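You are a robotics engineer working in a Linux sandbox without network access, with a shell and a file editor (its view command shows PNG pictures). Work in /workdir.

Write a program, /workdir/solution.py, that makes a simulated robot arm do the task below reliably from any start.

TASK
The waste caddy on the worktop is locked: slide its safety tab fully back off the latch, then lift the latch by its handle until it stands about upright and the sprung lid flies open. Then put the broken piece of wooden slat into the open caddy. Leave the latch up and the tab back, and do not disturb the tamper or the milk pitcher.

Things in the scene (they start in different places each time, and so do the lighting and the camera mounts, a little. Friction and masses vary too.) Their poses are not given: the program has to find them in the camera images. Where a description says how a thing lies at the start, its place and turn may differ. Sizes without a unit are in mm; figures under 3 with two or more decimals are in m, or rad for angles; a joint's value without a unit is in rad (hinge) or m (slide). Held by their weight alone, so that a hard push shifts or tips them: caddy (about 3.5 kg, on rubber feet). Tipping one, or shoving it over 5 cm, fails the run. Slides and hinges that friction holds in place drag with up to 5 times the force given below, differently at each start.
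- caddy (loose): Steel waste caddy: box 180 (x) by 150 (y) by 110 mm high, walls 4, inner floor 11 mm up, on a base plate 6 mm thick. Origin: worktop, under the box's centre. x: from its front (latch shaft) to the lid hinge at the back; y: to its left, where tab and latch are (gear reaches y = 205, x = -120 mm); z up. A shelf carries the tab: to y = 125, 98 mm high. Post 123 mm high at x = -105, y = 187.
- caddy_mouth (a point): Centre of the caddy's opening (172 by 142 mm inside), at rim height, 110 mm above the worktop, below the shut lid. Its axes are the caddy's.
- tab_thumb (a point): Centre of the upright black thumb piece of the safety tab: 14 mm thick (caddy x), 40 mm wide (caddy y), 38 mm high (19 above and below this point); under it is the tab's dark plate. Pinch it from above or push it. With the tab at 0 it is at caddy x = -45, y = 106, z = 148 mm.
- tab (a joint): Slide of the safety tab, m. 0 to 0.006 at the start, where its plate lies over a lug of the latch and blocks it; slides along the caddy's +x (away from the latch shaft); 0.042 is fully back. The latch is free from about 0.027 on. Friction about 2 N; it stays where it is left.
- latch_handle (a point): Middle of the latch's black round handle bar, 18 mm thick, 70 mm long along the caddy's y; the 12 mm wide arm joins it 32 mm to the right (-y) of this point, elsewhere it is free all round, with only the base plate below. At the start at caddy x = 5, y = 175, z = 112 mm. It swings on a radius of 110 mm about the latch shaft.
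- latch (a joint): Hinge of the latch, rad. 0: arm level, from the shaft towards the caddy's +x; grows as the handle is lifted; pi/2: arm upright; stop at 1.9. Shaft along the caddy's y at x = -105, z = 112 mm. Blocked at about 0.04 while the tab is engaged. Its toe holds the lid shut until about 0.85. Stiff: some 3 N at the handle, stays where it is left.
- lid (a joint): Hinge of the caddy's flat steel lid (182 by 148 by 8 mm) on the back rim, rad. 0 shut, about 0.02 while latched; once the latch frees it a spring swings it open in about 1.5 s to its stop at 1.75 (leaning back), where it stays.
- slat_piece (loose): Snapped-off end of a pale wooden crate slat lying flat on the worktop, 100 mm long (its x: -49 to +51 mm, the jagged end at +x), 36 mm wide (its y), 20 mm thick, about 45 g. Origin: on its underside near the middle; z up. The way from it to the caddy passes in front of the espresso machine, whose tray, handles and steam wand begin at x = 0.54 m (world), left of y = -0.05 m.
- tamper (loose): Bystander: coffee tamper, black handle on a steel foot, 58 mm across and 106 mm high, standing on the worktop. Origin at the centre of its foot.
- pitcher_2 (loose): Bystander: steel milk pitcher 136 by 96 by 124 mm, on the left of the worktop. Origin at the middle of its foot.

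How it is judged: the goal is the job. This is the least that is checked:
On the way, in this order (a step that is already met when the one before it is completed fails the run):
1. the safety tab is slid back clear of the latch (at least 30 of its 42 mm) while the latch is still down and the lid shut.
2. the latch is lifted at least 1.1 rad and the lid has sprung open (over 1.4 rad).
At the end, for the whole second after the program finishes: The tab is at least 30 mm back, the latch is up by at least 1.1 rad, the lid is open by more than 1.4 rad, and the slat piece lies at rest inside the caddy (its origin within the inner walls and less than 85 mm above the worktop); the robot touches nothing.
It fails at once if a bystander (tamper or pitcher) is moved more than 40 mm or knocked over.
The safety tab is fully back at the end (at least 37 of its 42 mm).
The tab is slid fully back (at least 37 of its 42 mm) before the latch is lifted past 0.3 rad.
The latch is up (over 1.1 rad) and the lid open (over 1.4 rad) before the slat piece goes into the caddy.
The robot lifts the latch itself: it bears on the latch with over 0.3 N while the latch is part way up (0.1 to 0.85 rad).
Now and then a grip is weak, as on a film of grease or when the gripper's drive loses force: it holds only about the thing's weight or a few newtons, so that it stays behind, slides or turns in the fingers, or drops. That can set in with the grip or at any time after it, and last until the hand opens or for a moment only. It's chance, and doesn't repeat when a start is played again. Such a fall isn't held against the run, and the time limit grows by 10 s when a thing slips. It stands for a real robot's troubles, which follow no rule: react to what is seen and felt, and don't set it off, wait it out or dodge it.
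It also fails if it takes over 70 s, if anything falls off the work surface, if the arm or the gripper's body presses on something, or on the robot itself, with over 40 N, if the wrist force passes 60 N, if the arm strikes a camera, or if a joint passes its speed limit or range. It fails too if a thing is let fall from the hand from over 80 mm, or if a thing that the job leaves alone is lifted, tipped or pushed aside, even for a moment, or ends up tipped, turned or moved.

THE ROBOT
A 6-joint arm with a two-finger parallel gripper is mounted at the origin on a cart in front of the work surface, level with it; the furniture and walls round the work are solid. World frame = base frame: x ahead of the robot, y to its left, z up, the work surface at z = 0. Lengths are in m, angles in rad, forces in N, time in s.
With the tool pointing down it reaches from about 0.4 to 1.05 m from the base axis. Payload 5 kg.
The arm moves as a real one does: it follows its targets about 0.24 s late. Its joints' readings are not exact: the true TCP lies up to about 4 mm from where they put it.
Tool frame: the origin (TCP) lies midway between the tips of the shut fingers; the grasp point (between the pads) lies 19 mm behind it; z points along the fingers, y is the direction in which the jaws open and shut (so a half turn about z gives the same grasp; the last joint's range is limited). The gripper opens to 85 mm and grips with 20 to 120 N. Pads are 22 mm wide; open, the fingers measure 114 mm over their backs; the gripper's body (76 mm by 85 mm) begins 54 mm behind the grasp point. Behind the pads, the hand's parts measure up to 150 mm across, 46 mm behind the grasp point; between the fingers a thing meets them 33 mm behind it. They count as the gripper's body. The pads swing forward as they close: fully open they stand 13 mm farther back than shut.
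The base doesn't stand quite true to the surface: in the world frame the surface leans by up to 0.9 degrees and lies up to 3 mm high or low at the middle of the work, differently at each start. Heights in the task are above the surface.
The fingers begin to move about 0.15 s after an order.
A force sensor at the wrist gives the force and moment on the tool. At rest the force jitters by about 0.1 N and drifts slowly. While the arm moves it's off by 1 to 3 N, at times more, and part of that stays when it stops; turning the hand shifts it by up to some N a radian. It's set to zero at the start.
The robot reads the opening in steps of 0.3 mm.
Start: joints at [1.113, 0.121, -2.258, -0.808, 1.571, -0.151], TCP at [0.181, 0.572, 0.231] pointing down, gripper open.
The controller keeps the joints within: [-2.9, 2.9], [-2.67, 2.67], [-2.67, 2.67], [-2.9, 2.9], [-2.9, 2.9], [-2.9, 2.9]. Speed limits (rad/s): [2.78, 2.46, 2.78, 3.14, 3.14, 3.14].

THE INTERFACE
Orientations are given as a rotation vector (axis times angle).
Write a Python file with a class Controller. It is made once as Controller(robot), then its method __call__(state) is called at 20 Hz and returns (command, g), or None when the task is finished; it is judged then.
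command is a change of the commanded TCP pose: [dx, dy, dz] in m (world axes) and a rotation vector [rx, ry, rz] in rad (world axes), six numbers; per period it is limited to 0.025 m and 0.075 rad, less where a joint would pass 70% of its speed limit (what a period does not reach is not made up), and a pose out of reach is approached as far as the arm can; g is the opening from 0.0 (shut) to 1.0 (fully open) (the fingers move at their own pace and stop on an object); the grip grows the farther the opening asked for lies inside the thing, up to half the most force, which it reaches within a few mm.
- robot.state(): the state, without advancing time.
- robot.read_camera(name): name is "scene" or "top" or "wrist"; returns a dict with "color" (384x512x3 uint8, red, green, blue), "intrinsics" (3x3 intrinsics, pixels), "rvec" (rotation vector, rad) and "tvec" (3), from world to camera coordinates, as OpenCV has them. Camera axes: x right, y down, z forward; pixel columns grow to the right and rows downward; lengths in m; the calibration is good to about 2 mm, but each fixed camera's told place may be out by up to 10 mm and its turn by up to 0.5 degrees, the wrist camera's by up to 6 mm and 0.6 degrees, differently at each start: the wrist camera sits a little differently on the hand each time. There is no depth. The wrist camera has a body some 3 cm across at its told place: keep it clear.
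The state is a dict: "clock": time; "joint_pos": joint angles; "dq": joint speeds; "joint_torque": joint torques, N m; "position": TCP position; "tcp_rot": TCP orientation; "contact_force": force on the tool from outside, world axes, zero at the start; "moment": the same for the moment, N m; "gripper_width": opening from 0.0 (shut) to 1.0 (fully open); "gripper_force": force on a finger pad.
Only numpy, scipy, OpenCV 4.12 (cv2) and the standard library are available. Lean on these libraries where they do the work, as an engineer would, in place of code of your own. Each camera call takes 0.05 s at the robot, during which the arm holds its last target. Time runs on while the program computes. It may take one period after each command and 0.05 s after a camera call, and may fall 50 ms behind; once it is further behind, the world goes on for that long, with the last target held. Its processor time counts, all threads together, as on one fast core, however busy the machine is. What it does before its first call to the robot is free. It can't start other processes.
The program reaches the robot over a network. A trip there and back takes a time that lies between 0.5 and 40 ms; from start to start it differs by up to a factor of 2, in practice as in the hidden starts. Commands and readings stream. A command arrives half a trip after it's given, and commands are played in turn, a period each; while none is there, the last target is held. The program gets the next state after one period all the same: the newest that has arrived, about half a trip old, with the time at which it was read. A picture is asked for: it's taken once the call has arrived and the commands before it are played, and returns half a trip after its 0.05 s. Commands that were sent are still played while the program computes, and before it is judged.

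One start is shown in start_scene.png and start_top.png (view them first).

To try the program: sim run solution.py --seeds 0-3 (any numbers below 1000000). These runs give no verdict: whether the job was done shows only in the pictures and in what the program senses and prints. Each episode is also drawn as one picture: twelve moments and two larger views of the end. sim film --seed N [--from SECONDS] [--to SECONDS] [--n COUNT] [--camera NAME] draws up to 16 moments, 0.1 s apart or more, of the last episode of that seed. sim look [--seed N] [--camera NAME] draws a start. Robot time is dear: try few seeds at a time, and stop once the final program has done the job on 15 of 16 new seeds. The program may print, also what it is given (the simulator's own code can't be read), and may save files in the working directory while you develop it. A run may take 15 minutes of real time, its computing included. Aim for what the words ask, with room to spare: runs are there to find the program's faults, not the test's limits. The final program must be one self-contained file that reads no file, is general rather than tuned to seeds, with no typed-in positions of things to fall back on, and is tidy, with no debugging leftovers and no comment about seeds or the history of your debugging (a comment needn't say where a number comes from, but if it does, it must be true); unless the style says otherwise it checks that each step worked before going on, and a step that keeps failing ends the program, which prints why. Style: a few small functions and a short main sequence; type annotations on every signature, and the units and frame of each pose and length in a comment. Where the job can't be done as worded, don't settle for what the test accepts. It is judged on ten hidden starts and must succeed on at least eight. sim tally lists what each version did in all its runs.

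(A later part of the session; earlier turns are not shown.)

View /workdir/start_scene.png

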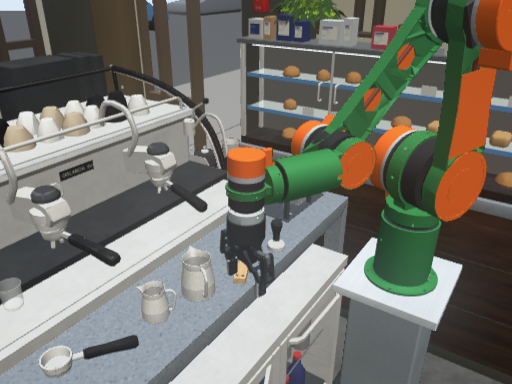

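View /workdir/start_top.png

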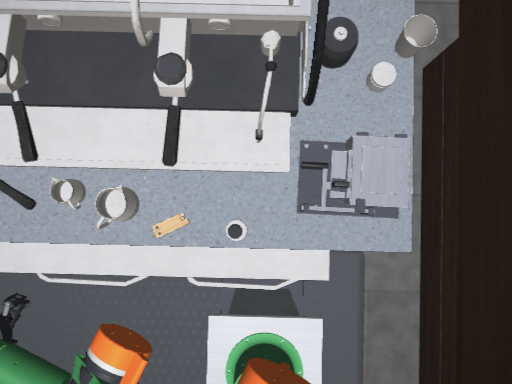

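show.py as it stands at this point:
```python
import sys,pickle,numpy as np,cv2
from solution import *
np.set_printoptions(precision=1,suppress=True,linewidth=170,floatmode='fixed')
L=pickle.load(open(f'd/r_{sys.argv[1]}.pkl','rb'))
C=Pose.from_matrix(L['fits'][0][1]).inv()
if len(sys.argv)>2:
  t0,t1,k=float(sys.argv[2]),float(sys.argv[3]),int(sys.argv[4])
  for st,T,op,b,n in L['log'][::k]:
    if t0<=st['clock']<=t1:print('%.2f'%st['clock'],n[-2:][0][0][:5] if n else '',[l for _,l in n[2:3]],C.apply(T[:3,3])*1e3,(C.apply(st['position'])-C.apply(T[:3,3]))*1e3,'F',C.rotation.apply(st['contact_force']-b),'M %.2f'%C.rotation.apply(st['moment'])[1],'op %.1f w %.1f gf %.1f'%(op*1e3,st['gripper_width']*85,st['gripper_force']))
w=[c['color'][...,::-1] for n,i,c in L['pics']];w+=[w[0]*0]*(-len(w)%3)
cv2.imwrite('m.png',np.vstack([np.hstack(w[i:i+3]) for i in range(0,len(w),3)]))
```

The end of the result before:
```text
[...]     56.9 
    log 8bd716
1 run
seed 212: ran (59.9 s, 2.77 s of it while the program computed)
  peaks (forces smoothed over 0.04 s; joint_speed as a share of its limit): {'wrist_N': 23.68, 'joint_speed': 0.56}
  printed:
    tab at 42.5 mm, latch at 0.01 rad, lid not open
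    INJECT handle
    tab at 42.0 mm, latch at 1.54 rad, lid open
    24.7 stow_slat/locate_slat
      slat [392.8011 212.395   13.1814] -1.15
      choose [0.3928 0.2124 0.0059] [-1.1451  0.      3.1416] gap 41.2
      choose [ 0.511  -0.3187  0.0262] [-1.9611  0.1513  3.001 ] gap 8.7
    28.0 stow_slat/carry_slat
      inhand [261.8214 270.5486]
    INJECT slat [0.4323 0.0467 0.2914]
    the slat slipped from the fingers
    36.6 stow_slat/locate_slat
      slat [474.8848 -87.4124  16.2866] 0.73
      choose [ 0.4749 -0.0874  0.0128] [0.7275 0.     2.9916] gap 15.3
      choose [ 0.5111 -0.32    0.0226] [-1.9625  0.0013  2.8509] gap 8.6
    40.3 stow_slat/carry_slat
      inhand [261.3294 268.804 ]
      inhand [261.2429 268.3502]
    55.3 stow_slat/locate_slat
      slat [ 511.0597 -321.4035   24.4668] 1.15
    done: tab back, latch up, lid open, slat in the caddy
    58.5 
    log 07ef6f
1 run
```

```bash
cd /workdir; python3 show.py 07ef6f; python3 -c "
import cv2
m=cv2.imread('m.png');cv2.imwrite('m.png',m[768:])"
```

View /workdir/m.png

```bash
cd /workdir; cat solution.py; python3 -m pyflakes solution.py; awk 'length>120{print FNR": "length}' solution.py
```

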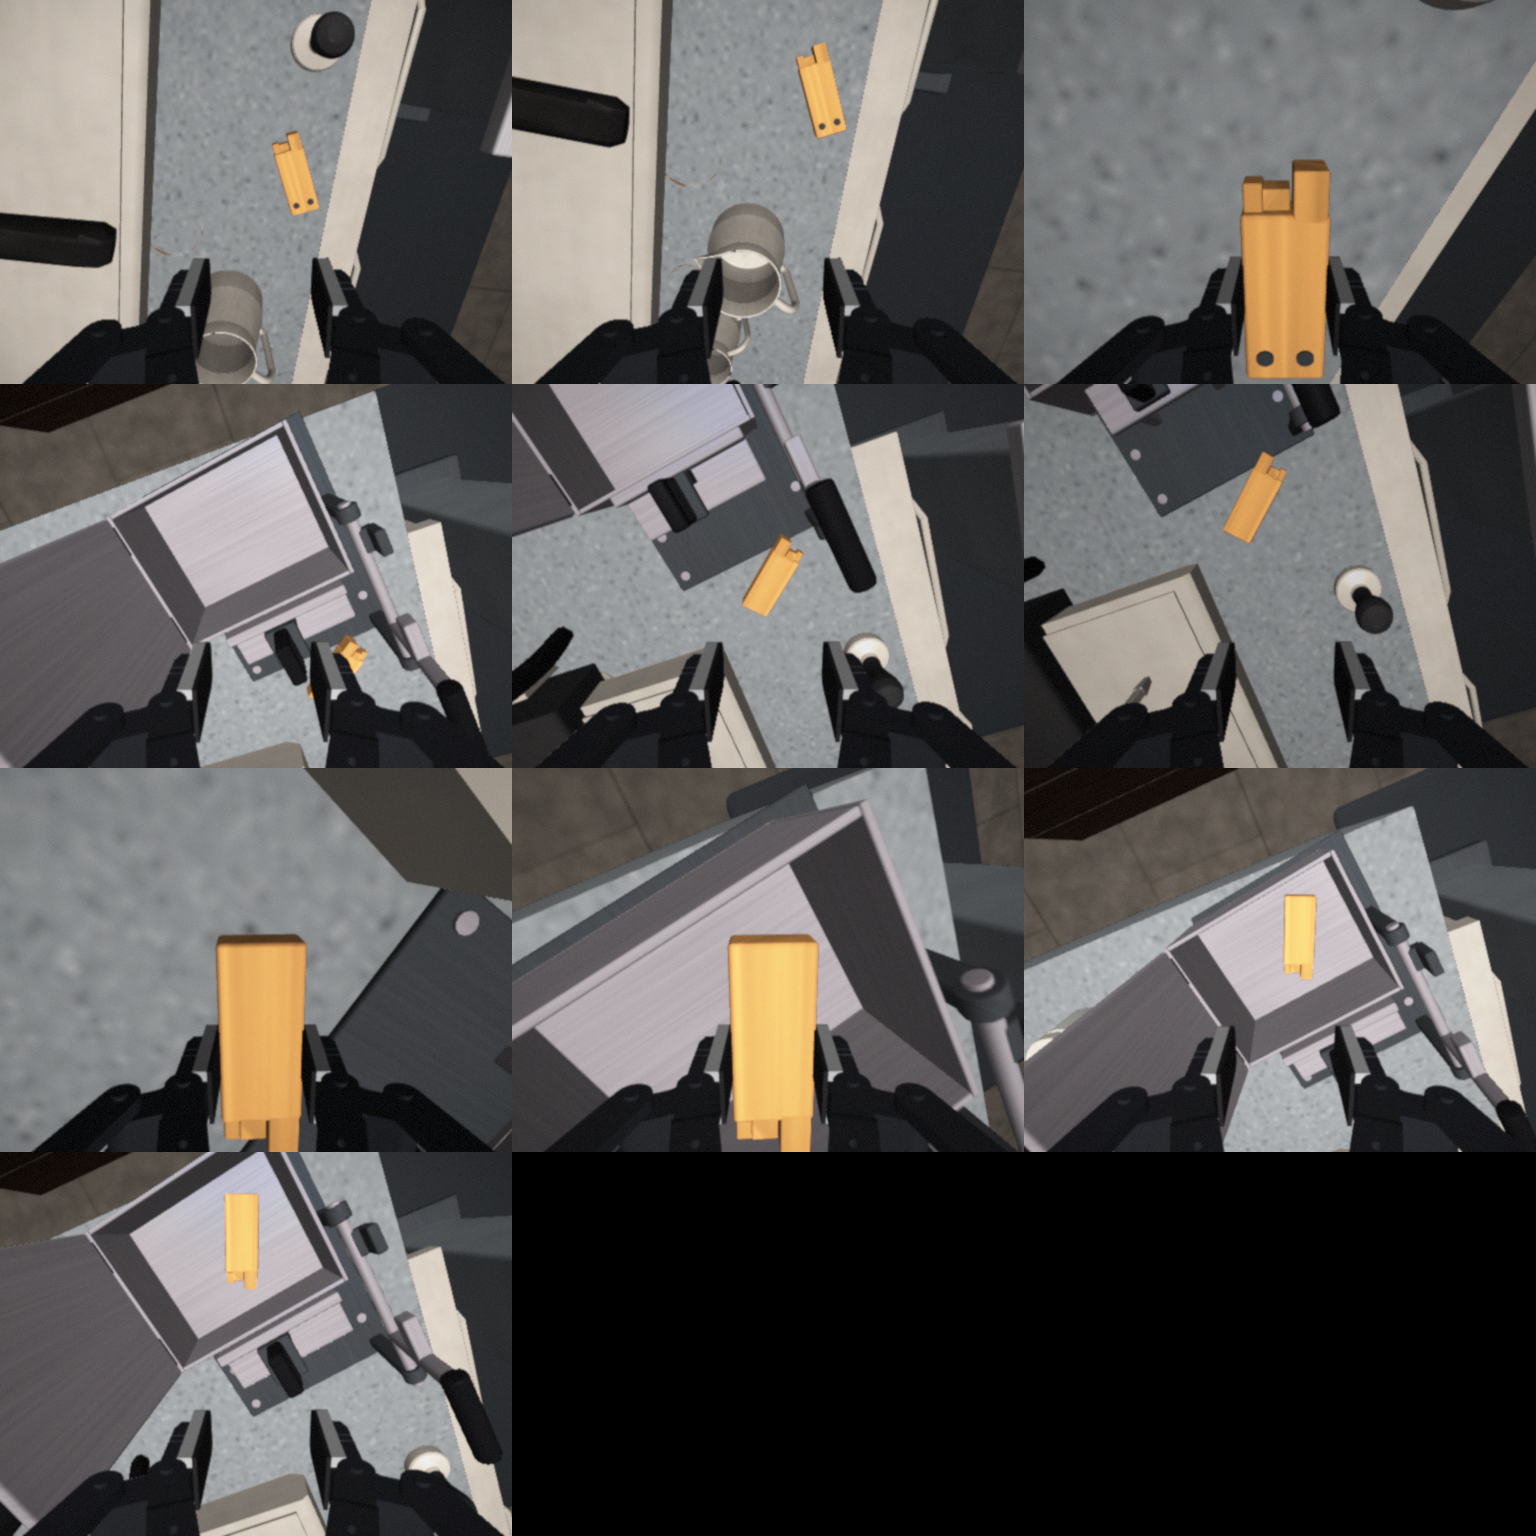

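```text
"""Unlock the waste caddy, lift its latch and put the broken slat into it.

Lengths are in m, angles in rad, forces in N and times in s, unless a comment says mm.
A Pose maps its own frame into the world (robot base) frame; a hand pose is that of the TCP.
"""
from __future__ import annotations

from dataclasses import dataclass
from itertools import product
from typing import Any, Callable, Generator, Sequence

import cv2
import numpy as np
from numpy.typing import ArrayLike
from scipy.interpolate import interp1d
from scipy.ndimage import map_coordinates, uniform_filter1d
from scipy.optimize import least_squares
from scipy.spatial.transform import RigidTransform as Pose
from scipy.spatial.transform import Rotation, Slerp

Array = np.ndarray
Command = tuple[Array, float]
Steps = Generator[Command, None, Any]  # yields one command per control period
Leg = tuple[Pose, float]  # a hand pose to go to in a straight line, and the speed (m/s)

MM = 1e-3
PERIOD = 0.05
X, Y, Z = np.eye(3)
ATTEMPTS = 4

# Arm: shoulder height, link lengths, sideways offset, wrist link, wrist to TCP.
SHOULDER, UPPER_ARM, FOREARM, OFFSET, WRIST_LINK, TOOL = 0.3491, 0.4156, 0.4133, 0.0903, 0.2575, 0.2315
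MIN_SPAN = 0.208  # shoulder to wrist link, with the elbow just short of its limit
JOINT_SPEEDS = 0.55 * np.array([2.78, 2.46, 2.78, 3.14, 3.14, 3.14])  # rad/s
FULL_OPENING = 0.085
GRASP_DEPTH = 0.019  # grasp point behind the TCP

# World frame.
WORK_AREA = ((0.33, 0.66), (-0.45, 0.55))  # x and y ranges searched for things
LEFT_AREA = ((0.36, 0.52), (0.15, 0.55))  # its left part, in front of the machine
WORKTOP_FRONT = 0.335  # x
TRAVEL_HEIGHT = 0.29
FAST, SLOW, WARY, CREEP = 0.4, 0.12, 0.014, 0.004  # m/s: in the open, near things, if contact may come, into contact

# Caddy frame.
SHAFT = np.array([-0.105, 0.175, 0.112])  # latch shaft, level with the middle of the handle
LATCH_RADIUS, HANDLE_RADIUS = 0.110, 0.009
LATCH_UP = 1.35  # least angle taken for about upright
HANDLE_GRIP = 15.0
THUMB_EDGE = np.array([-0.052, 0.106, 0.167])  # top front edge of the thumb piece, tab at 0
TAB_TRAVEL, TAB_BACK = 0.042, 0.0395  # the stop, and the least reading taken for fully back
CADDY_FLOOR = 0.011
CADDY_INSIDE = np.array([0.086, 0.071, 0.075])  # x, y and z limits for the slat's centre

SLAT_SIZE = np.array([0.096, 0.036, 0.020])  # the jagged end averaged out
GRASP_OPENING, RELEASE_OPENING = 0.050, 0.044
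MIN_GAP, AMPLE_GAP = 0.004, 0.016  # planned between the robot and anything it must not touch


class StepFailed(Exception):
    """A step of the job could not be done."""


# ---------------------------------------------------------------- geometry

def upright(position: ArrayLike, yaw: ArrayLike = 0.0) -> Pose:
    """Frame(s) at position with z up and x turned by yaw."""
    return Pose.from_components(position, Rotation.from_rotvec(np.multiply.outer(yaw, Z)))


def hand(position: ArrayLike, yaw: ArrayLike, lean: ArrayLike = 0.0) -> Pose:
    """Hand pointing down, its camera towards yaw, its wrist leant towards the frame's +x."""
    turn = Rotation.from_rotvec(np.multiply.outer(lean, Y)) * upright(np.zeros(3), yaw).rotation
    return Pose.from_components(position, turn * Rotation.from_rotvec(np.pi * X))


def shifted(pose: Pose, shift: ArrayLike) -> Pose:
    """The pose moved by shift (world axes)."""
    return Pose.from_translation(shift) * pose


def at_height(pose: Pose, height: float) -> Pose:
    """The pose moved straight up or down to a world height."""
    return shifted(pose, (height - pose.translation[2]) * Z)


def backed_off(pose: Pose, distance: float) -> Pose:
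    """The hand pose drawn back along the fingers."""
    return pose * Pose.from_translation(-distance * Z)


def unit(vectors: Array) -> Array:
    return vectors / np.linalg.norm(vectors, axis=-1, keepdims=True)


def wrist_link(poses: Pose) -> tuple[Array, Array, Array]:
    """Inner and outer end of the wrist link and the elbow's axis (world) for hand poses."""
    pointing = poses.rotation.apply(Z)
    outer = poses.translation - TOOL * pointing
    base = np.arctan2(outer[..., 1], outer[..., 0]) - np.arcsin(OFFSET / np.hypot(outer[..., 0], outer[..., 1]))
    axis = np.stack([-np.sin(base), np.cos(base), 0 * base], axis=-1)
    return outer - WRIST_LINK * unit(np.cross(pointing, axis)), outer, axis


def span(poses: Pose) -> Array:
    """Distance that upper arm and forearm must bridge for hand poses."""
    inner, _, axis = wrist_link(poses)
    return np.linalg.norm(inner - OFFSET * axis - SHOULDER * Z, axis=-1)


def joint_angles(poses: Pose) -> Array:
    """Inverse kinematics (N x 6) for hand poses, elbow up."""
    inner, outer, axis = wrist_link(poses)
    ahead, link, reach = np.cross(axis, Z), unit(outer - inner), span(poses)
    camera, pointing = poses.rotation.apply(X), poses.rotation.apply(Z)
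    elbow = -np.arccos((reach**2 - UPPER_ARM**2 - FOREARM**2) / (2 * UPPER_ARM * FOREARM))
    shoulder = (np.arctan2(np.vecdot(inner, ahead), inner[:, 2] - SHOULDER)
                + np.arctan2(FOREARM * np.sin(elbow), UPPER_ARM + FOREARM * np.cos(elbow)))
    return np.column_stack([
        np.arctan2(ahead[:, 1], ahead[:, 0]), shoulder, elbow,
        np.arctan2(np.vecdot(link, ahead), link[:, 2]) - shoulder + elbow,
        np.arccos(-np.vecdot(pointing, axis)),
        np.arctan2(np.vecdot(np.cross(link, camera), pointing), np.vecdot(link, camera))])


def within_reach(poses: Pose) -> Pose:
    """Hand poses, leant away from the base as far as the folded elbow needs."""
    for _ in range(12):
        lean = np.maximum(MIN_SPAN - span(poses), 0)[..., None] / 0.3 * wrist_link(poses)[2]
        poses = Pose.from_components(poses.translation, Rotation.from_rotvec(lean) * poses.rotation)
    return poses


def line(start: Pose, goal: Pose) -> Pose:
    """Reachable hand poses along a straight line, turning the way that the last joint allows."""
    goal, shares = within_reach(goal), np.linspace(0, 1, 31)
    spin = np.diff(joint_angles(Pose.concatenate([start, goal]))[:, 5]) * Z
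    tilt = Slerp([0, 1], Rotation.concatenate([start.rotation, goal.rotation * Rotation.from_rotvec(-spin)]))
    return within_reach(Pose.from_components(np.linspace(start.translation, goal.translation, len(shares)),
                                             tilt(shares) * Rotation.from_rotvec(np.outer(shares, spin))))


def trajectory(start: Pose, legs: Sequence[Leg]) -> Pose:
    """One hand pose per period along the legs, smoothed and within the joints' speeds."""
    knots, durations = [start.as_matrix()[None]], [0.0]
    for goal, speed in legs:
        poses = line(Pose.from_matrix(knots[-1][-1]), goal)
        knots.append(poses[1:].as_matrix())
        durations.extend(1e-6 + np.max([
            np.linalg.norm(np.diff(poses.translation, axis=0), axis=1) / speed,
            (poses.rotation[1:] * poses.rotation[:-1].inv()).magnitude() / 1.4,
            np.max(np.abs(np.diff(joint_angles(poses), axis=0)) / JOINT_SPEEDS, axis=1)], axis=0))
    times = np.cumsum(durations)
    ticks = np.clip(np.arange(-3, times[-1] / PERIOD + 5) * PERIOD, 0, times[-1])
    smooth = uniform_filter1d(interp1d(times, np.concatenate(knots), axis=0)(ticks), 9, axis=0, mode="nearest")
    return within_reach(Pose.from_components(smooth[:, :3, 3], Rotation.from_matrix(smooth[:, :3, :3])))


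def least_lean(caddy: Pose, points: Array) -> float:
    """Smallest lean about the caddy's y with which the TCP reaches all points (caddy frame)."""
    for lean in np.arange(0.0, 0.7, 0.02):
        if span(caddy * hand(points, -np.pi / 2, lean)).min() > MIN_SPAN + 0.008:
            return lean
    raise StepFailed("the caddy is too close to the robot's base")


# ---------------------------------------------------------------- edge models (mm, each thing's own frame)

def edge(start: ArrayLike, end: ArrayLike, contrast: int, radius: float = 0.0,
         half_size: ArrayLike = (0, 0, 0), count: int = 8) -> Array:
    """Samples of a straight edge, as rows: point, direction, half size, radius, contrast.

    contrast is +1 if the picture is brighter right of the edge, -1 if darker, 0 if either.
    With a radius or half size, the edge is the right outline of a round or square bar.
    """
    shape = np.r_[np.subtract(end, start), half_size, radius] * MM
    return np.array([[*point, *shape, contrast] for point in np.linspace(start, end, count) * MM])


def bar(start: ArrayLike, end: ArrayLike, contrast: int, radius: float = 0.0,
        half_size: ArrayLike = (0, 0, 0)) -> Array:
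    """Both outlines of a bar that is darker (+1) or brighter (-1) than its background."""
    return np.vstack([edge(start, end, contrast, radius, half_size), edge(end, start, contrast, radius, half_size)])


def ring(centre: ArrayLike, radius: float, contrast: int, count: int = 24) -> Array:
    """A level circle that is darker (+1) or brighter (-1) inside."""
    turns = Rotation.from_rotvec(np.outer(np.linspace(0, 2 * np.pi, count, endpoint=False), Z))
    return np.vstack([edge(point, point + along, contrast, count=1)
                      for point, along in zip(centre + turns.apply(radius * X), turns.apply(Y))])


def tab_edges(slide: float) -> Array:
    """The thumb piece with the tab at slide (m)."""
    x = -45 + slide / MM
    return bar((x, 90, 148), (x, 122, 148), 1, half_size=(7, 0, 19))


def handle_edges(angle: float) -> Array:
    """Sides and free end of the black handle with the latch at an angle."""
    axis = np.array([-105 + 110 * np.cos(angle), 0, 112 + 110 * np.sin(angle)])
    return np.vstack([bar(axis + 153 * Y, axis + 177 * Y, 1, 8.7), bar(axis + 180 * Y, axis + 203 * Y, 1, 8.7),
                      edge(axis + (3, 204.2, 0), axis + (-3, 204.2, 0), 1, half_size=(0, 0, 9))])


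CADDY_FRAME_EDGES = np.vstack([
    edge((85, 110, 6), (85, 200, 6), 1), edge((80, 202.5, 6), (20, 202.5, 6), 1),  # base plate
    edge((-10, 202.5, 6), (-90, 202.5, 6), 1), edge((-119.7, 170, 6), (-119.7, 60, 6), 1),
    ring((70.2, 185.8, 8), 5.9, -1, 8), ring((70.2, 130.6, 8), 5.9, -1, 8),  # its bolts
    edge((49.8, 98, 98), (49.8, 123, 98), -1), edge((47, 125, 98), (17, 125, 98), -1),  # shelf
    edge((-74.8, 123, 98), (-74.8, 98, 98), -1)])
SHUT_CADDY_EDGES = np.vstack([
    CADDY_FRAME_EDGES, handle_edges(0.0),
    edge((-91.4, 10, 119), (-91.4, -70, 119), -1), edge((-88, -74, 119), (86, -74, 117), -1),  # lid
    edge((89.3, -68, 117), (89.3, 68, 117), -1, count=24), edge((86, 74, 117), (-10, 74, 118), -1),
    edge((-74.5, 39, 126), (-74.5, 60, 126), 1), edge((-78, 62.7, 126), (-94, 62.7, 126), 1),  # toe
    edge((-94, 38, 126), (-78, 38, 126), 1)])
FLOOR_EDGES = np.vstack([edge((86, 5, 11), (86, 60, 11), 0, count=16), edge((-86, 60, 11), (-86, 5, 11), 0, count=16)])
TAMPER_EDGES = np.vstack([ring((0, 0, 12), 29, -1), ring((0, 0, 92), 19, 1)])
PITCHER_EDGES = np.vstack([ring((0, 0, 12), 48, 0), ring((0, 0, 124), 39, 0)])


# ---------------------------------------------------------------- seeing

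class View:
    """A picture and the world pose of the camera that took it."""

    def __init__(self, picture: dict[str, Array], mount: Pose = Pose.identity()) -> None:
        """mount is the true camera's pose in the frame of the told one."""
        self.color = picture["color"]
        self.intrinsics = np.asarray(picture["intrinsics"])
        self.told = Pose.from_components(picture["tvec"], Rotation.from_rotvec(picture["rvec"])).inv()
        self.camera = self.told * mount
        self.shade = np.sqrt(cv2.cvtColor(self.color, cv2.COLOR_RGB2GRAY).astype(np.float32))

    def project(self, points: Array) -> Array:
        """Pixels of world points (... x 3)."""
        matrix = self.intrinsics @ self.camera.inv().as_matrix()[:3]
        pixels = points @ matrix[:, :3].T + matrix[:, 3]
        return pixels[..., :2] / pixels[..., 2:]

    def rays(self, pixels: Array) -> Array:
        """World directions through pixels (N x 2)."""
        return unit(self.camera.rotation.apply(np.insert(pixels, 2, 1, axis=1) @ np.linalg.inv(self.intrinsics).T))

    def on_plane(self, pixels: Array, height: float) -> Array:
        """World points where the rays through pixels (N x 2) meet a level plane."""
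        eye, rays = self.camera.translation, self.rays(pixels)
        return eye + rays * (height - eye[2]) / rays[:, 2:]

    def outline(self, edges: Array, pose: Pose) -> tuple[Array, Array]:
        """World points of a thing's edges, and their rightward normals in the picture."""
        points, along, half_size, radius = edges[:, :3], edges[:, 3:6], edges[:, 6:9], edges[:, 9]
        right = unit(np.cross(along, pose.inv().apply(self.camera.translation) - points))
        points = points + right * (radius + np.vecdot(np.abs(right), half_size))[:, None]
        step = self.project(pose.apply(points + MM * unit(along))) - self.project(pose.apply(points))
        return pose.apply(points), unit(step) @ np.array([[0, 1], [-1, 0]])

    def gradient(self, blur: float) -> Array:
        """Change of shade per pixel along u and v (H x W x 2)."""
        return np.dstack(np.gradient(cv2.GaussianBlur(self.shade, (0, 0), blur))[::-1])


def match(view: View, gradient: Array, edges: Array, pose: Pose, shifts: Array = np.zeros((1, 3))) -> Array:
    """How well (up to 1) a thing's edges fit the picture at pose, for each world shift (N x 3)."""
    points, normals = view.outline(edges, pose)
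    pixels = view.project(points + shifts[:, None]).astype(np.float32)
    seen = cv2.remap(gradient, pixels, None, cv2.INTER_LINEAR)
    across = seen[..., 0] * normals[:, 0] + seen[..., 1] * normals[:, 1]
    along = seen[..., 0] * normals[:, 1] - seen[..., 1] * normals[:, 0]
    strength = np.where(edges[:, 10] == 0, np.abs(across), across * edges[:, 10]) - np.abs(along)
    return np.tanh(np.maximum(strength, 0) / 0.6).mean(axis=1)


def search(view: View, edges: Array, centre: ArrayLike, extent: ArrayLike, step: float,
           yaws: Sequence[float] = (0.0,)) -> tuple[Pose, float]:
    """Best-fitting upright pose within +-extent (x, y) of a world centre, and its match."""
    shifts = np.array(list(product(*(np.arange(-half, half + step / 2, step) for half in extent), [0.0])))
    gradient = view.gradient(1.2)
    scores = np.array([match(view, gradient, edges, upright(centre, yaw), shifts) for yaw in yaws])
    turn, shift = np.unravel_index(scores.argmax(), scores.shape)
    return upright(centre + shifts[shift], yaws[turn]), scores.max()


def search_near(view: View, edges: Array, pose: Pose, extent: float, step: float) -> tuple[Pose, float]:
    """Like search, within +-extent and a few degrees of a pose."""
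    yaws = pose.rotation.as_rotvec()[2] + np.radians(np.arange(-3, 4))
    return search(view, edges, pose.translation, (extent, extent), step, yaws)


def find_on_worktop(top: View, name: str, edges: Array, area: ArrayLike = WORK_AREA,
                    yaws: Sequence[float] = (0.0,)) -> Pose:
    """Pose of a thing anywhere in an area (world x and y ranges), from the top camera."""
< truncated lines 294-524 >
...perty
    def pose(self) -> Pose:
        return Pose.from_components(self.state["position"], Rotation.from_rotvec(self.state["tcp_rot"]))

    @property
    def force(self) -> Array:
        """Force on the hand (world axes) since the last tare."""
        return self.state["contact_force"] - self.bias

    @property
    def width(self) -> float:
        return self.state["gripper_width"] * FULL_OPENING

    def empty(self) -> bool:
        """Whether the jaws have closed past the slat's thinnest side."""
        return self.width < SLAT_SIZE[2] - 3 * MM

    def step(self, target: Pose) -> Steps:
        turn = (target.rotation * self.target.rotation.inv()).as_rotvec()
        command = np.r_[target.translation - self.target.translation, turn]
        self.target = target
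        yield command, self.opening / FULL_OPENING

    def wait(self, duration: float) -> Steps:
        for _ in range(round(duration / PERIOD)):
            yield from self.step(self.target)

    def settle(self) -> Steps:
        """Come to rest in free space, and tare the force sensor."""
        yield from self.wait(0.35)
        for _ in range(20):
            if np.abs(self.state["dq"]).max() < 0.015:
                break
            yield from self.wait(PERIOD)
        self.bias = self.state["contact_force"].copy()

    def move(self, *legs: Leg, until: Callable[[], bool] = lambda: False) -> Steps:
        """Move along the legs without stopping in between. True if until stopped it."""
        for target in trajectory(self.target, legs):
            if until():
                return True
            yield from self.step(target)
        return False

    def over_to(self, goal: Pose) -> list[Leg]:
        """Legs up to travelling height (slowly at first), across, and down to goal."""
        clear = at_height(self.target, min(self.target.translation[2] + 0.03, TRAVEL_HEIGHT))
        return [(clear, SLOW), (at_height(self.target, TRAVEL_HEIGHT), FAST),
                (at_height(goal, TRAVEL_HEIGHT), FAST), (goal, FAST)]

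    def press(self, goal: Pose, speed: float, force: float, until: Callable[[], bool] = lambda: False) -> Steps:
        """Move towards goal; stop and ease off if the force against the hand grows by force. True if stopped."""
        ahead = unit(goal.translation - self.target.translation)
        limit = force - self.force @ ahead
        touched = yield from self.move((goal, speed), until=lambda: -self.force @ ahead > limit or until())
        if touched:
            yield from self.step(shifted(self.target, 1.3 * (self.pose.translation - self.target.translation)))
        return touched

    def squeeze(self, force: float) -> None:
        """Adjust the opening, for one period, towards a force on the pads."""
        felt = self.state["gripper_force"]
        self.opening += MM * (0.007 * (felt - force) if felt > 1 else -0.3)
        self.opening = max(self.opening, self.width - 1.8 * MM, 0.0)

    def look(self, mount: Pose, *legs: Leg) -> Steps:
        """The wrist camera's View at the end of the legs."""
        yield from self.move(*legs)
        yield from self.settle()
        return View(self.robot.read_camera("wrist"), mount)


# ---------------------------------------------------------------- the job

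def survey(arm: Arm) -> Steps:
    """Find the things from above, then measure caddy and camera mount from three sides.

    Returns the Scene and the slat's rough world position.
    """
    top = View(arm.robot.read_camera("top"))
    caddy = find_on_worktop(top, "caddy", SHUT_CADDY_EDGES, yaws=np.radians(np.arange(-32, 33, 4)))
    tamper = find_on_worktop(top, "tamper", TAMPER_EDGES)
    pitcher = find_on_worktop(top, "pitcher", PITCHER_EDGES, LEFT_AREA)
    patch = slat_pixels(top)
    if patch is None:
        raise StepFailed("the top camera does not show the slat")

    views = []
    for pose in (hand((-0.04, 0.09, 0.29), 0.5), hand((-0.01, 0.12, 0.29), -np.pi / 2),
                 hand((0.0, 0.12, 0.24), -np.pi / 2, 0.35)):  # caddy frame
        views.append((yield from arm.look(Pose.identity(), (caddy * pose, FAST))))
    spread = np.array([0.02, 0.02, 0.005, 0.008, 0.008, 0.05, *[0.004] * 3, *[0.006] * 3])
    fitted, mount = fit_caddy(views, SHUT_CADDY_EDGES, caddy, Pose.identity(), spread)
    error = (fitted.translation - caddy.translation) * (1, 1, 0)  # of the top camera
    scene = Scene(fitted, shifted(tamper, error), shifted(pitcher, error), mount)
    return scene, top.on_plane(patch, 0.016).mean(axis=0) + error


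def inspect(arm: Arm, scene: Scene) -> Steps:
    """Look at the caddy and update its pose. Returns the tab's slide, the latch's angle, and if the lid is open."""
    view = yield from arm.look(scene.mount, (backed_off(arm.target, 0.06), FAST),
                               (scene.caddy * hand((-0.02, 0.14, 0.30), -np.pi / 2), FAST))
    spread = np.array([0.02, 0.02, 0.0005, 0.001, 0.001, 0.05, *[1e-6] * 6])
    scene.caddy, _ = fit_caddy([view], CADDY_FRAME_EDGES, scene.caddy, scene.mount, spread)
    tab = read_joint(view, scene.caddy, tab_edges, MM * np.arange(0, 45, 0.5))
    latch = read_joint(view, scene.caddy, handle_edges, np.arange(0, 1.9, 0.015))
    floor = match(view, view.gradient(1.2), FLOOR_EDGES, scene.caddy, np.outer(np.arange(-2, 3), MM * X)).max()
    lid_open = floor > 0.25  # the floor shows only once the lid has swung well back
    print(f"tab at {tab / MM:.1f} mm, latch at {latch:.2f} rad, lid {'open' if lid_open else 'not open'}")
    return tab, latch, lid_open


def push_tab(arm: Arm, caddy: Pose) -> Steps:
    """Straddle the thumb piece and push it to its stop with the inside of the near pad."""
    lean = least_lean(caddy, THUMB_EDGE + np.array([(0.005, 0, -0.025), (0.005, 0, 0.05)]))
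    arm.opening = 0.045
    pad = Pose.from_translation((0, arm.opening / 2, -0.020))  # the pushing spot, tool frame

    def touching(slide: float) -> Pose:
        return caddy * hand(THUMB_EDGE + slide * X, -np.pi / 2, lean) * pad.inv()

    yield from arm.move((backed_off(touching(-0.008), 0.055), FAST), (touching(-0.008), SLOW))
    yield from arm.settle()
    if not (yield from arm.press(touching(TAB_TRAVEL - 0.0025), 0.04, 16)):
        yield from arm.press(touching(TAB_TRAVEL + 0.005), CREEP / 2, 2.5)
    yield from arm.move((shifted(arm.target, caddy.rotation.apply(-0.008 * X)), SLOW))


def lift_latch(arm: Arm, caddy: Pose, start: float) -> Steps:
    """Pinch the handle lightly, so that it can roll on the pads, and swing it from angle start to upright."""
    ticks = np.arange(-3, (np.pi / 2 - start) / 0.024 + 6)
    angles = uniform_filter1d(np.clip(start + 0.024 * ticks, start, np.pi / 2), 9, mode="nearest")
    outwards = np.outer(np.cos(angles), X) + np.outer(np.sin(angles), Z)  # caddy frame
    handle = SHAFT + LATCH_RADIUS * outwards
    depths = 0.026 - HANDLE_RADIUS * (angles - start)  # of the bar behind the TCP, as it rolls towards the tips
    lean = least_lean(caddy, handle - (0.006, 0, GRASP_DEPTH))
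    arc = caddy * hand(handle, -np.pi / 2, lean) * Pose.from_translation(np.outer(depths, Z))
    jaws = arc[0].rotation.apply(Y)

    arm.opening = 0.045
    yield from arm.move((backed_off(arc[0], 0.08), FAST), (arc[0], SLOW))
    arm.opening = 0.023
    yield from arm.settle()
    give = np.zeros(3)  # world shift by which the hand has yielded to the handle
    for _ in range(50):
        if arm.state["gripper_force"] > 0.8 * HANDLE_GRIP:
            break
        arm.squeeze(HANDLE_GRIP)
        give += 0.02 * MM * (arm.force @ jaws) * jaws
        yield from arm.step(shifted(arc[0], give))
    for pose, onward in zip(arc, caddy.rotation.apply(np.cross(outwards, Y))):
        if arm.state["gripper_force"] < 0.5 or np.linalg.norm(arm.force) > 26:
            print("the handle slipped or the latch jammed")
            break
        arm.squeeze(HANDLE_GRIP)
        give += 0.012 * MM * (arm.force - (arm.force @ onward) * onward)
        yield from arm.step(shifted(pose, give))
    yield from arm.wait(0.1)
    arm.opening = 0.045
    yield from arm.wait(0.25)


def unlock(arm: Arm, scene: Scene) -> Steps:
    """Slide the tab fully back."""
    for _ in range(ATTEMPTS):
        yield from push_tab(arm, scene.caddy)
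        tab, _, _ = yield from inspect(arm, scene)
        if tab > TAB_BACK:
            return
    raise StepFailed("the tab does not go fully back")


def open_lid(arm: Arm, scene: Scene) -> Steps:
    """Bring the latch upright, and see that the lid has sprung open."""
    latch = 0.0
    for _ in range(ATTEMPTS):
        if latch < LATCH_UP:
            yield from lift_latch(arm, scene.caddy, latch)
        tab, latch, lid_open = yield from inspect(arm, scene)
        if tab < TAB_BACK:
            yield from unlock(arm, scene)
        if latch > LATCH_UP and lid_open:
            return
    raise StepFailed("the lid does not open" if latch > LATCH_UP else "the latch does not come upright")


def locate_slat(arm: Arm, scene: Scene, guess: Array) -> Steps:
    """The slat's pose from two wrist views; it is sought near guess (world), then all along the worktop."""
    camera_side = unit(arm.target.rotation.apply(X) * (1, 1, 0))
    yaw = np.arctan2(camera_side[1], camera_side[0])

    def look_at(place: Array, aside: float) -> Steps:
        x, y, _ = place - 0.03 * camera_side + aside * Y
        farthest = scene.caddy.translation[0] if place[1] < -0.1 else 0.48  # short of the open lid or the machine
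        pose = hand((np.clip(x, 0.44, farthest), y, TRAVEL_HEIGHT), yaw)
        view = yield from arm.look(scene.mount, *arm.over_to(pose))
        return view, slat_pixels(view)

    for place in (guess, scene.caddy.translation, scene.caddy.apply(0.25 * Y), scene.pitcher.translation - 0.15 * Y):
        view, patch = yield from look_at(place, -0.05)
        if patch is None:
            continue
        seen = view.on_plane(patch, SLAT_SIZE[2]).mean(axis=0)
        if abs(seen[1] - place[1]) > 0.035:
            view, patch = yield from look_at(seen, -0.05)
        other_view, other_patch = yield from look_at(seen, 0.05)
        if patch is not None and other_patch is not None:
            return slat_pose([view, other_view], [patch, other_patch])
    raise StepFailed("the slat is nowhere to be seen")


def drag_slat(arm: Arm, scene: Scene, slat: Pose) -> Steps:
    """Press the shut fingertips on the slat and draw it to where there is room to grip it."""
    pulls = [0.06 * Y, -0.06 * Y] + [-0.06 * X] * bool(slat.translation[0] > WORKTOP_FRONT + 0.12)
    pull = max(pulls, key=lambda pull: plan_grasp(shifted(slat, 0.7 * pull), scene)[1])
    pose, gap = plan_drag(slat, pull, scene)
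    if gap < MIN_GAP:
        raise StepFailed("the slat lies where the hand cannot get at it")
    arm.opening = 0.0
    yield from arm.move(*arm.over_to(shifted(pose, 0.08 * Z)), (shifted(pose, 0.004 * Z), SLOW))
    yield from arm.settle()
    if (yield from arm.move((shifted(pose, -0.008 * Z), CREEP), until=lambda: arm.force[2] > 1.5)):
        for share in np.diff(np.sin(np.linspace(0, np.pi / 2, 56)) ** 2):
            lift = 0.01 * MM * (arm.force[2] - 12)
            yield from arm.step(shifted(arm.target, share * pull + lift * Z))
    yield from arm.move((shifted(arm.target, 0.03 * Z), SLOW))
    arm.opening = GRASP_OPENING


def seen_in_hand(arm: Arm) -> Array:
    """Centre (pixels) of the wood in the wrist camera's picture."""
    wood = cv2.moments(wood_mask(arm.robot.read_camera("wrist")["color"]))
    return np.array([wood["m10"], wood["m01"]]) / max(wood["m00"], 1.0)


def pick_up(arm: Arm, grasp: Pose) -> Steps:
    """Come down on the grasp pose and close the jaws. True if they hold something."""
    arm.opening = GRASP_OPENING
    yield from arm.move(*arm.over_to(shifted(grasp, 0.10 * Z)), (shifted(grasp, 0.020 * Z), SLOW))
    yield from arm.settle()
    if (yield from arm.press(grasp, WARY, 3)):
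        print("the fingers met something on the way down")
        return False
    yield from arm.wait(0.1)
    arm.opening = 0.0
    yield from arm.wait(0.45)
    return not arm.empty()


def put_down(arm: Arm, place: Pose) -> Steps:
    """Carry the slat to the placing pose and feel for the floor. False if it slipped from the fingers."""
    gripped = seen_in_hand(arm)
    if (yield from arm.move(*arm.over_to(shifted(place, 0.15 * Z)), (shifted(place, 0.055 * Z), SLOW), until=arm.empty)):
        return False
    if np.linalg.norm(seen_in_hand(arm) - gripped) < 3:  # if it has moved in the fingers, it may hang low
        yield from arm.move((shifted(place, 0.020 * Z), SLOW), until=arm.empty)
    yield from arm.settle()
    if not (yield from arm.press(shifted(place, 0.003 * Z), WARY, 2.5, until=arm.empty)):
        yield from arm.press(shifted(place, -0.005 * Z), CREEP, 2)
    return not arm.empty()


def carry_slat(arm: Arm, scene: Scene, slat: Pose, grasp: Pose) -> Steps:
    """One try at moving the slat into the caddy; it ends with the hand open."""
    place, gap = plan_placing(within_reach(grasp).inv() * slat, scene)
    if gap < MIN_GAP:
        raise StepFailed("the hand does not fit into the caddy with the slat")
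    if (yield from pick_up(arm, grasp)) and not (yield from put_down(arm, place)):
        print("the slat slipped from the fingers")
    arm.opening = max(arm.opening, RELEASE_OPENING)
    yield from arm.wait(0.25)


def stow_slat(arm: Arm, scene: Scene, guess: Array) -> Steps:
    """Get the slat into the caddy, looking for it anew after each try. guess is its rough world position."""
    slat = yield from locate_slat(arm, scene, guess)
    error = (slat.translation - guess) * (1, 1, 0)  # what is left of the top camera's error near the slat
    scene.tamper, scene.pitcher = shifted(scene.tamper, error), shifted(scene.pitcher, error)
    for _ in range(ATTEMPTS + 1):
        grasp, gap = plan_grasp(slat, scene)
        if gap < MIN_GAP:
            yield from drag_slat(arm, scene, slat)
        else:
            yield from carry_slat(arm, scene, slat, grasp)
        slat = yield from locate_slat(arm, scene, arm.pose.translation)
        if np.all(np.abs(scene.caddy.inv().apply(slat.translation)) < CADDY_INSIDE):
            return
    raise StepFailed("the slat keeps slipping or cannot be gripped")


def job(arm: Arm) -> Steps:
    scene, slat = yield from survey(arm)
    yield from unlock(arm, scene)
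    yield from open_lid(arm, scene)
    yield from stow_slat(arm, scene, slat)
    print("done: tab back, latch up, lid open, slat in the caddy")


class Controller:
    def __init__(self, robot: Any) -> None:
        self.arm = Arm(robot)
        self.steps = job(self.arm)

    def __call__(self, state: dict[str, Any]) -> Command | None:
        self.arm.state = state
        try:
            return next(self.steps, None)
        except StepFailed as failure:
            print(f"stopped: {failure}")
            return None
425: 123
441: 128
492: 126
776: 121
```

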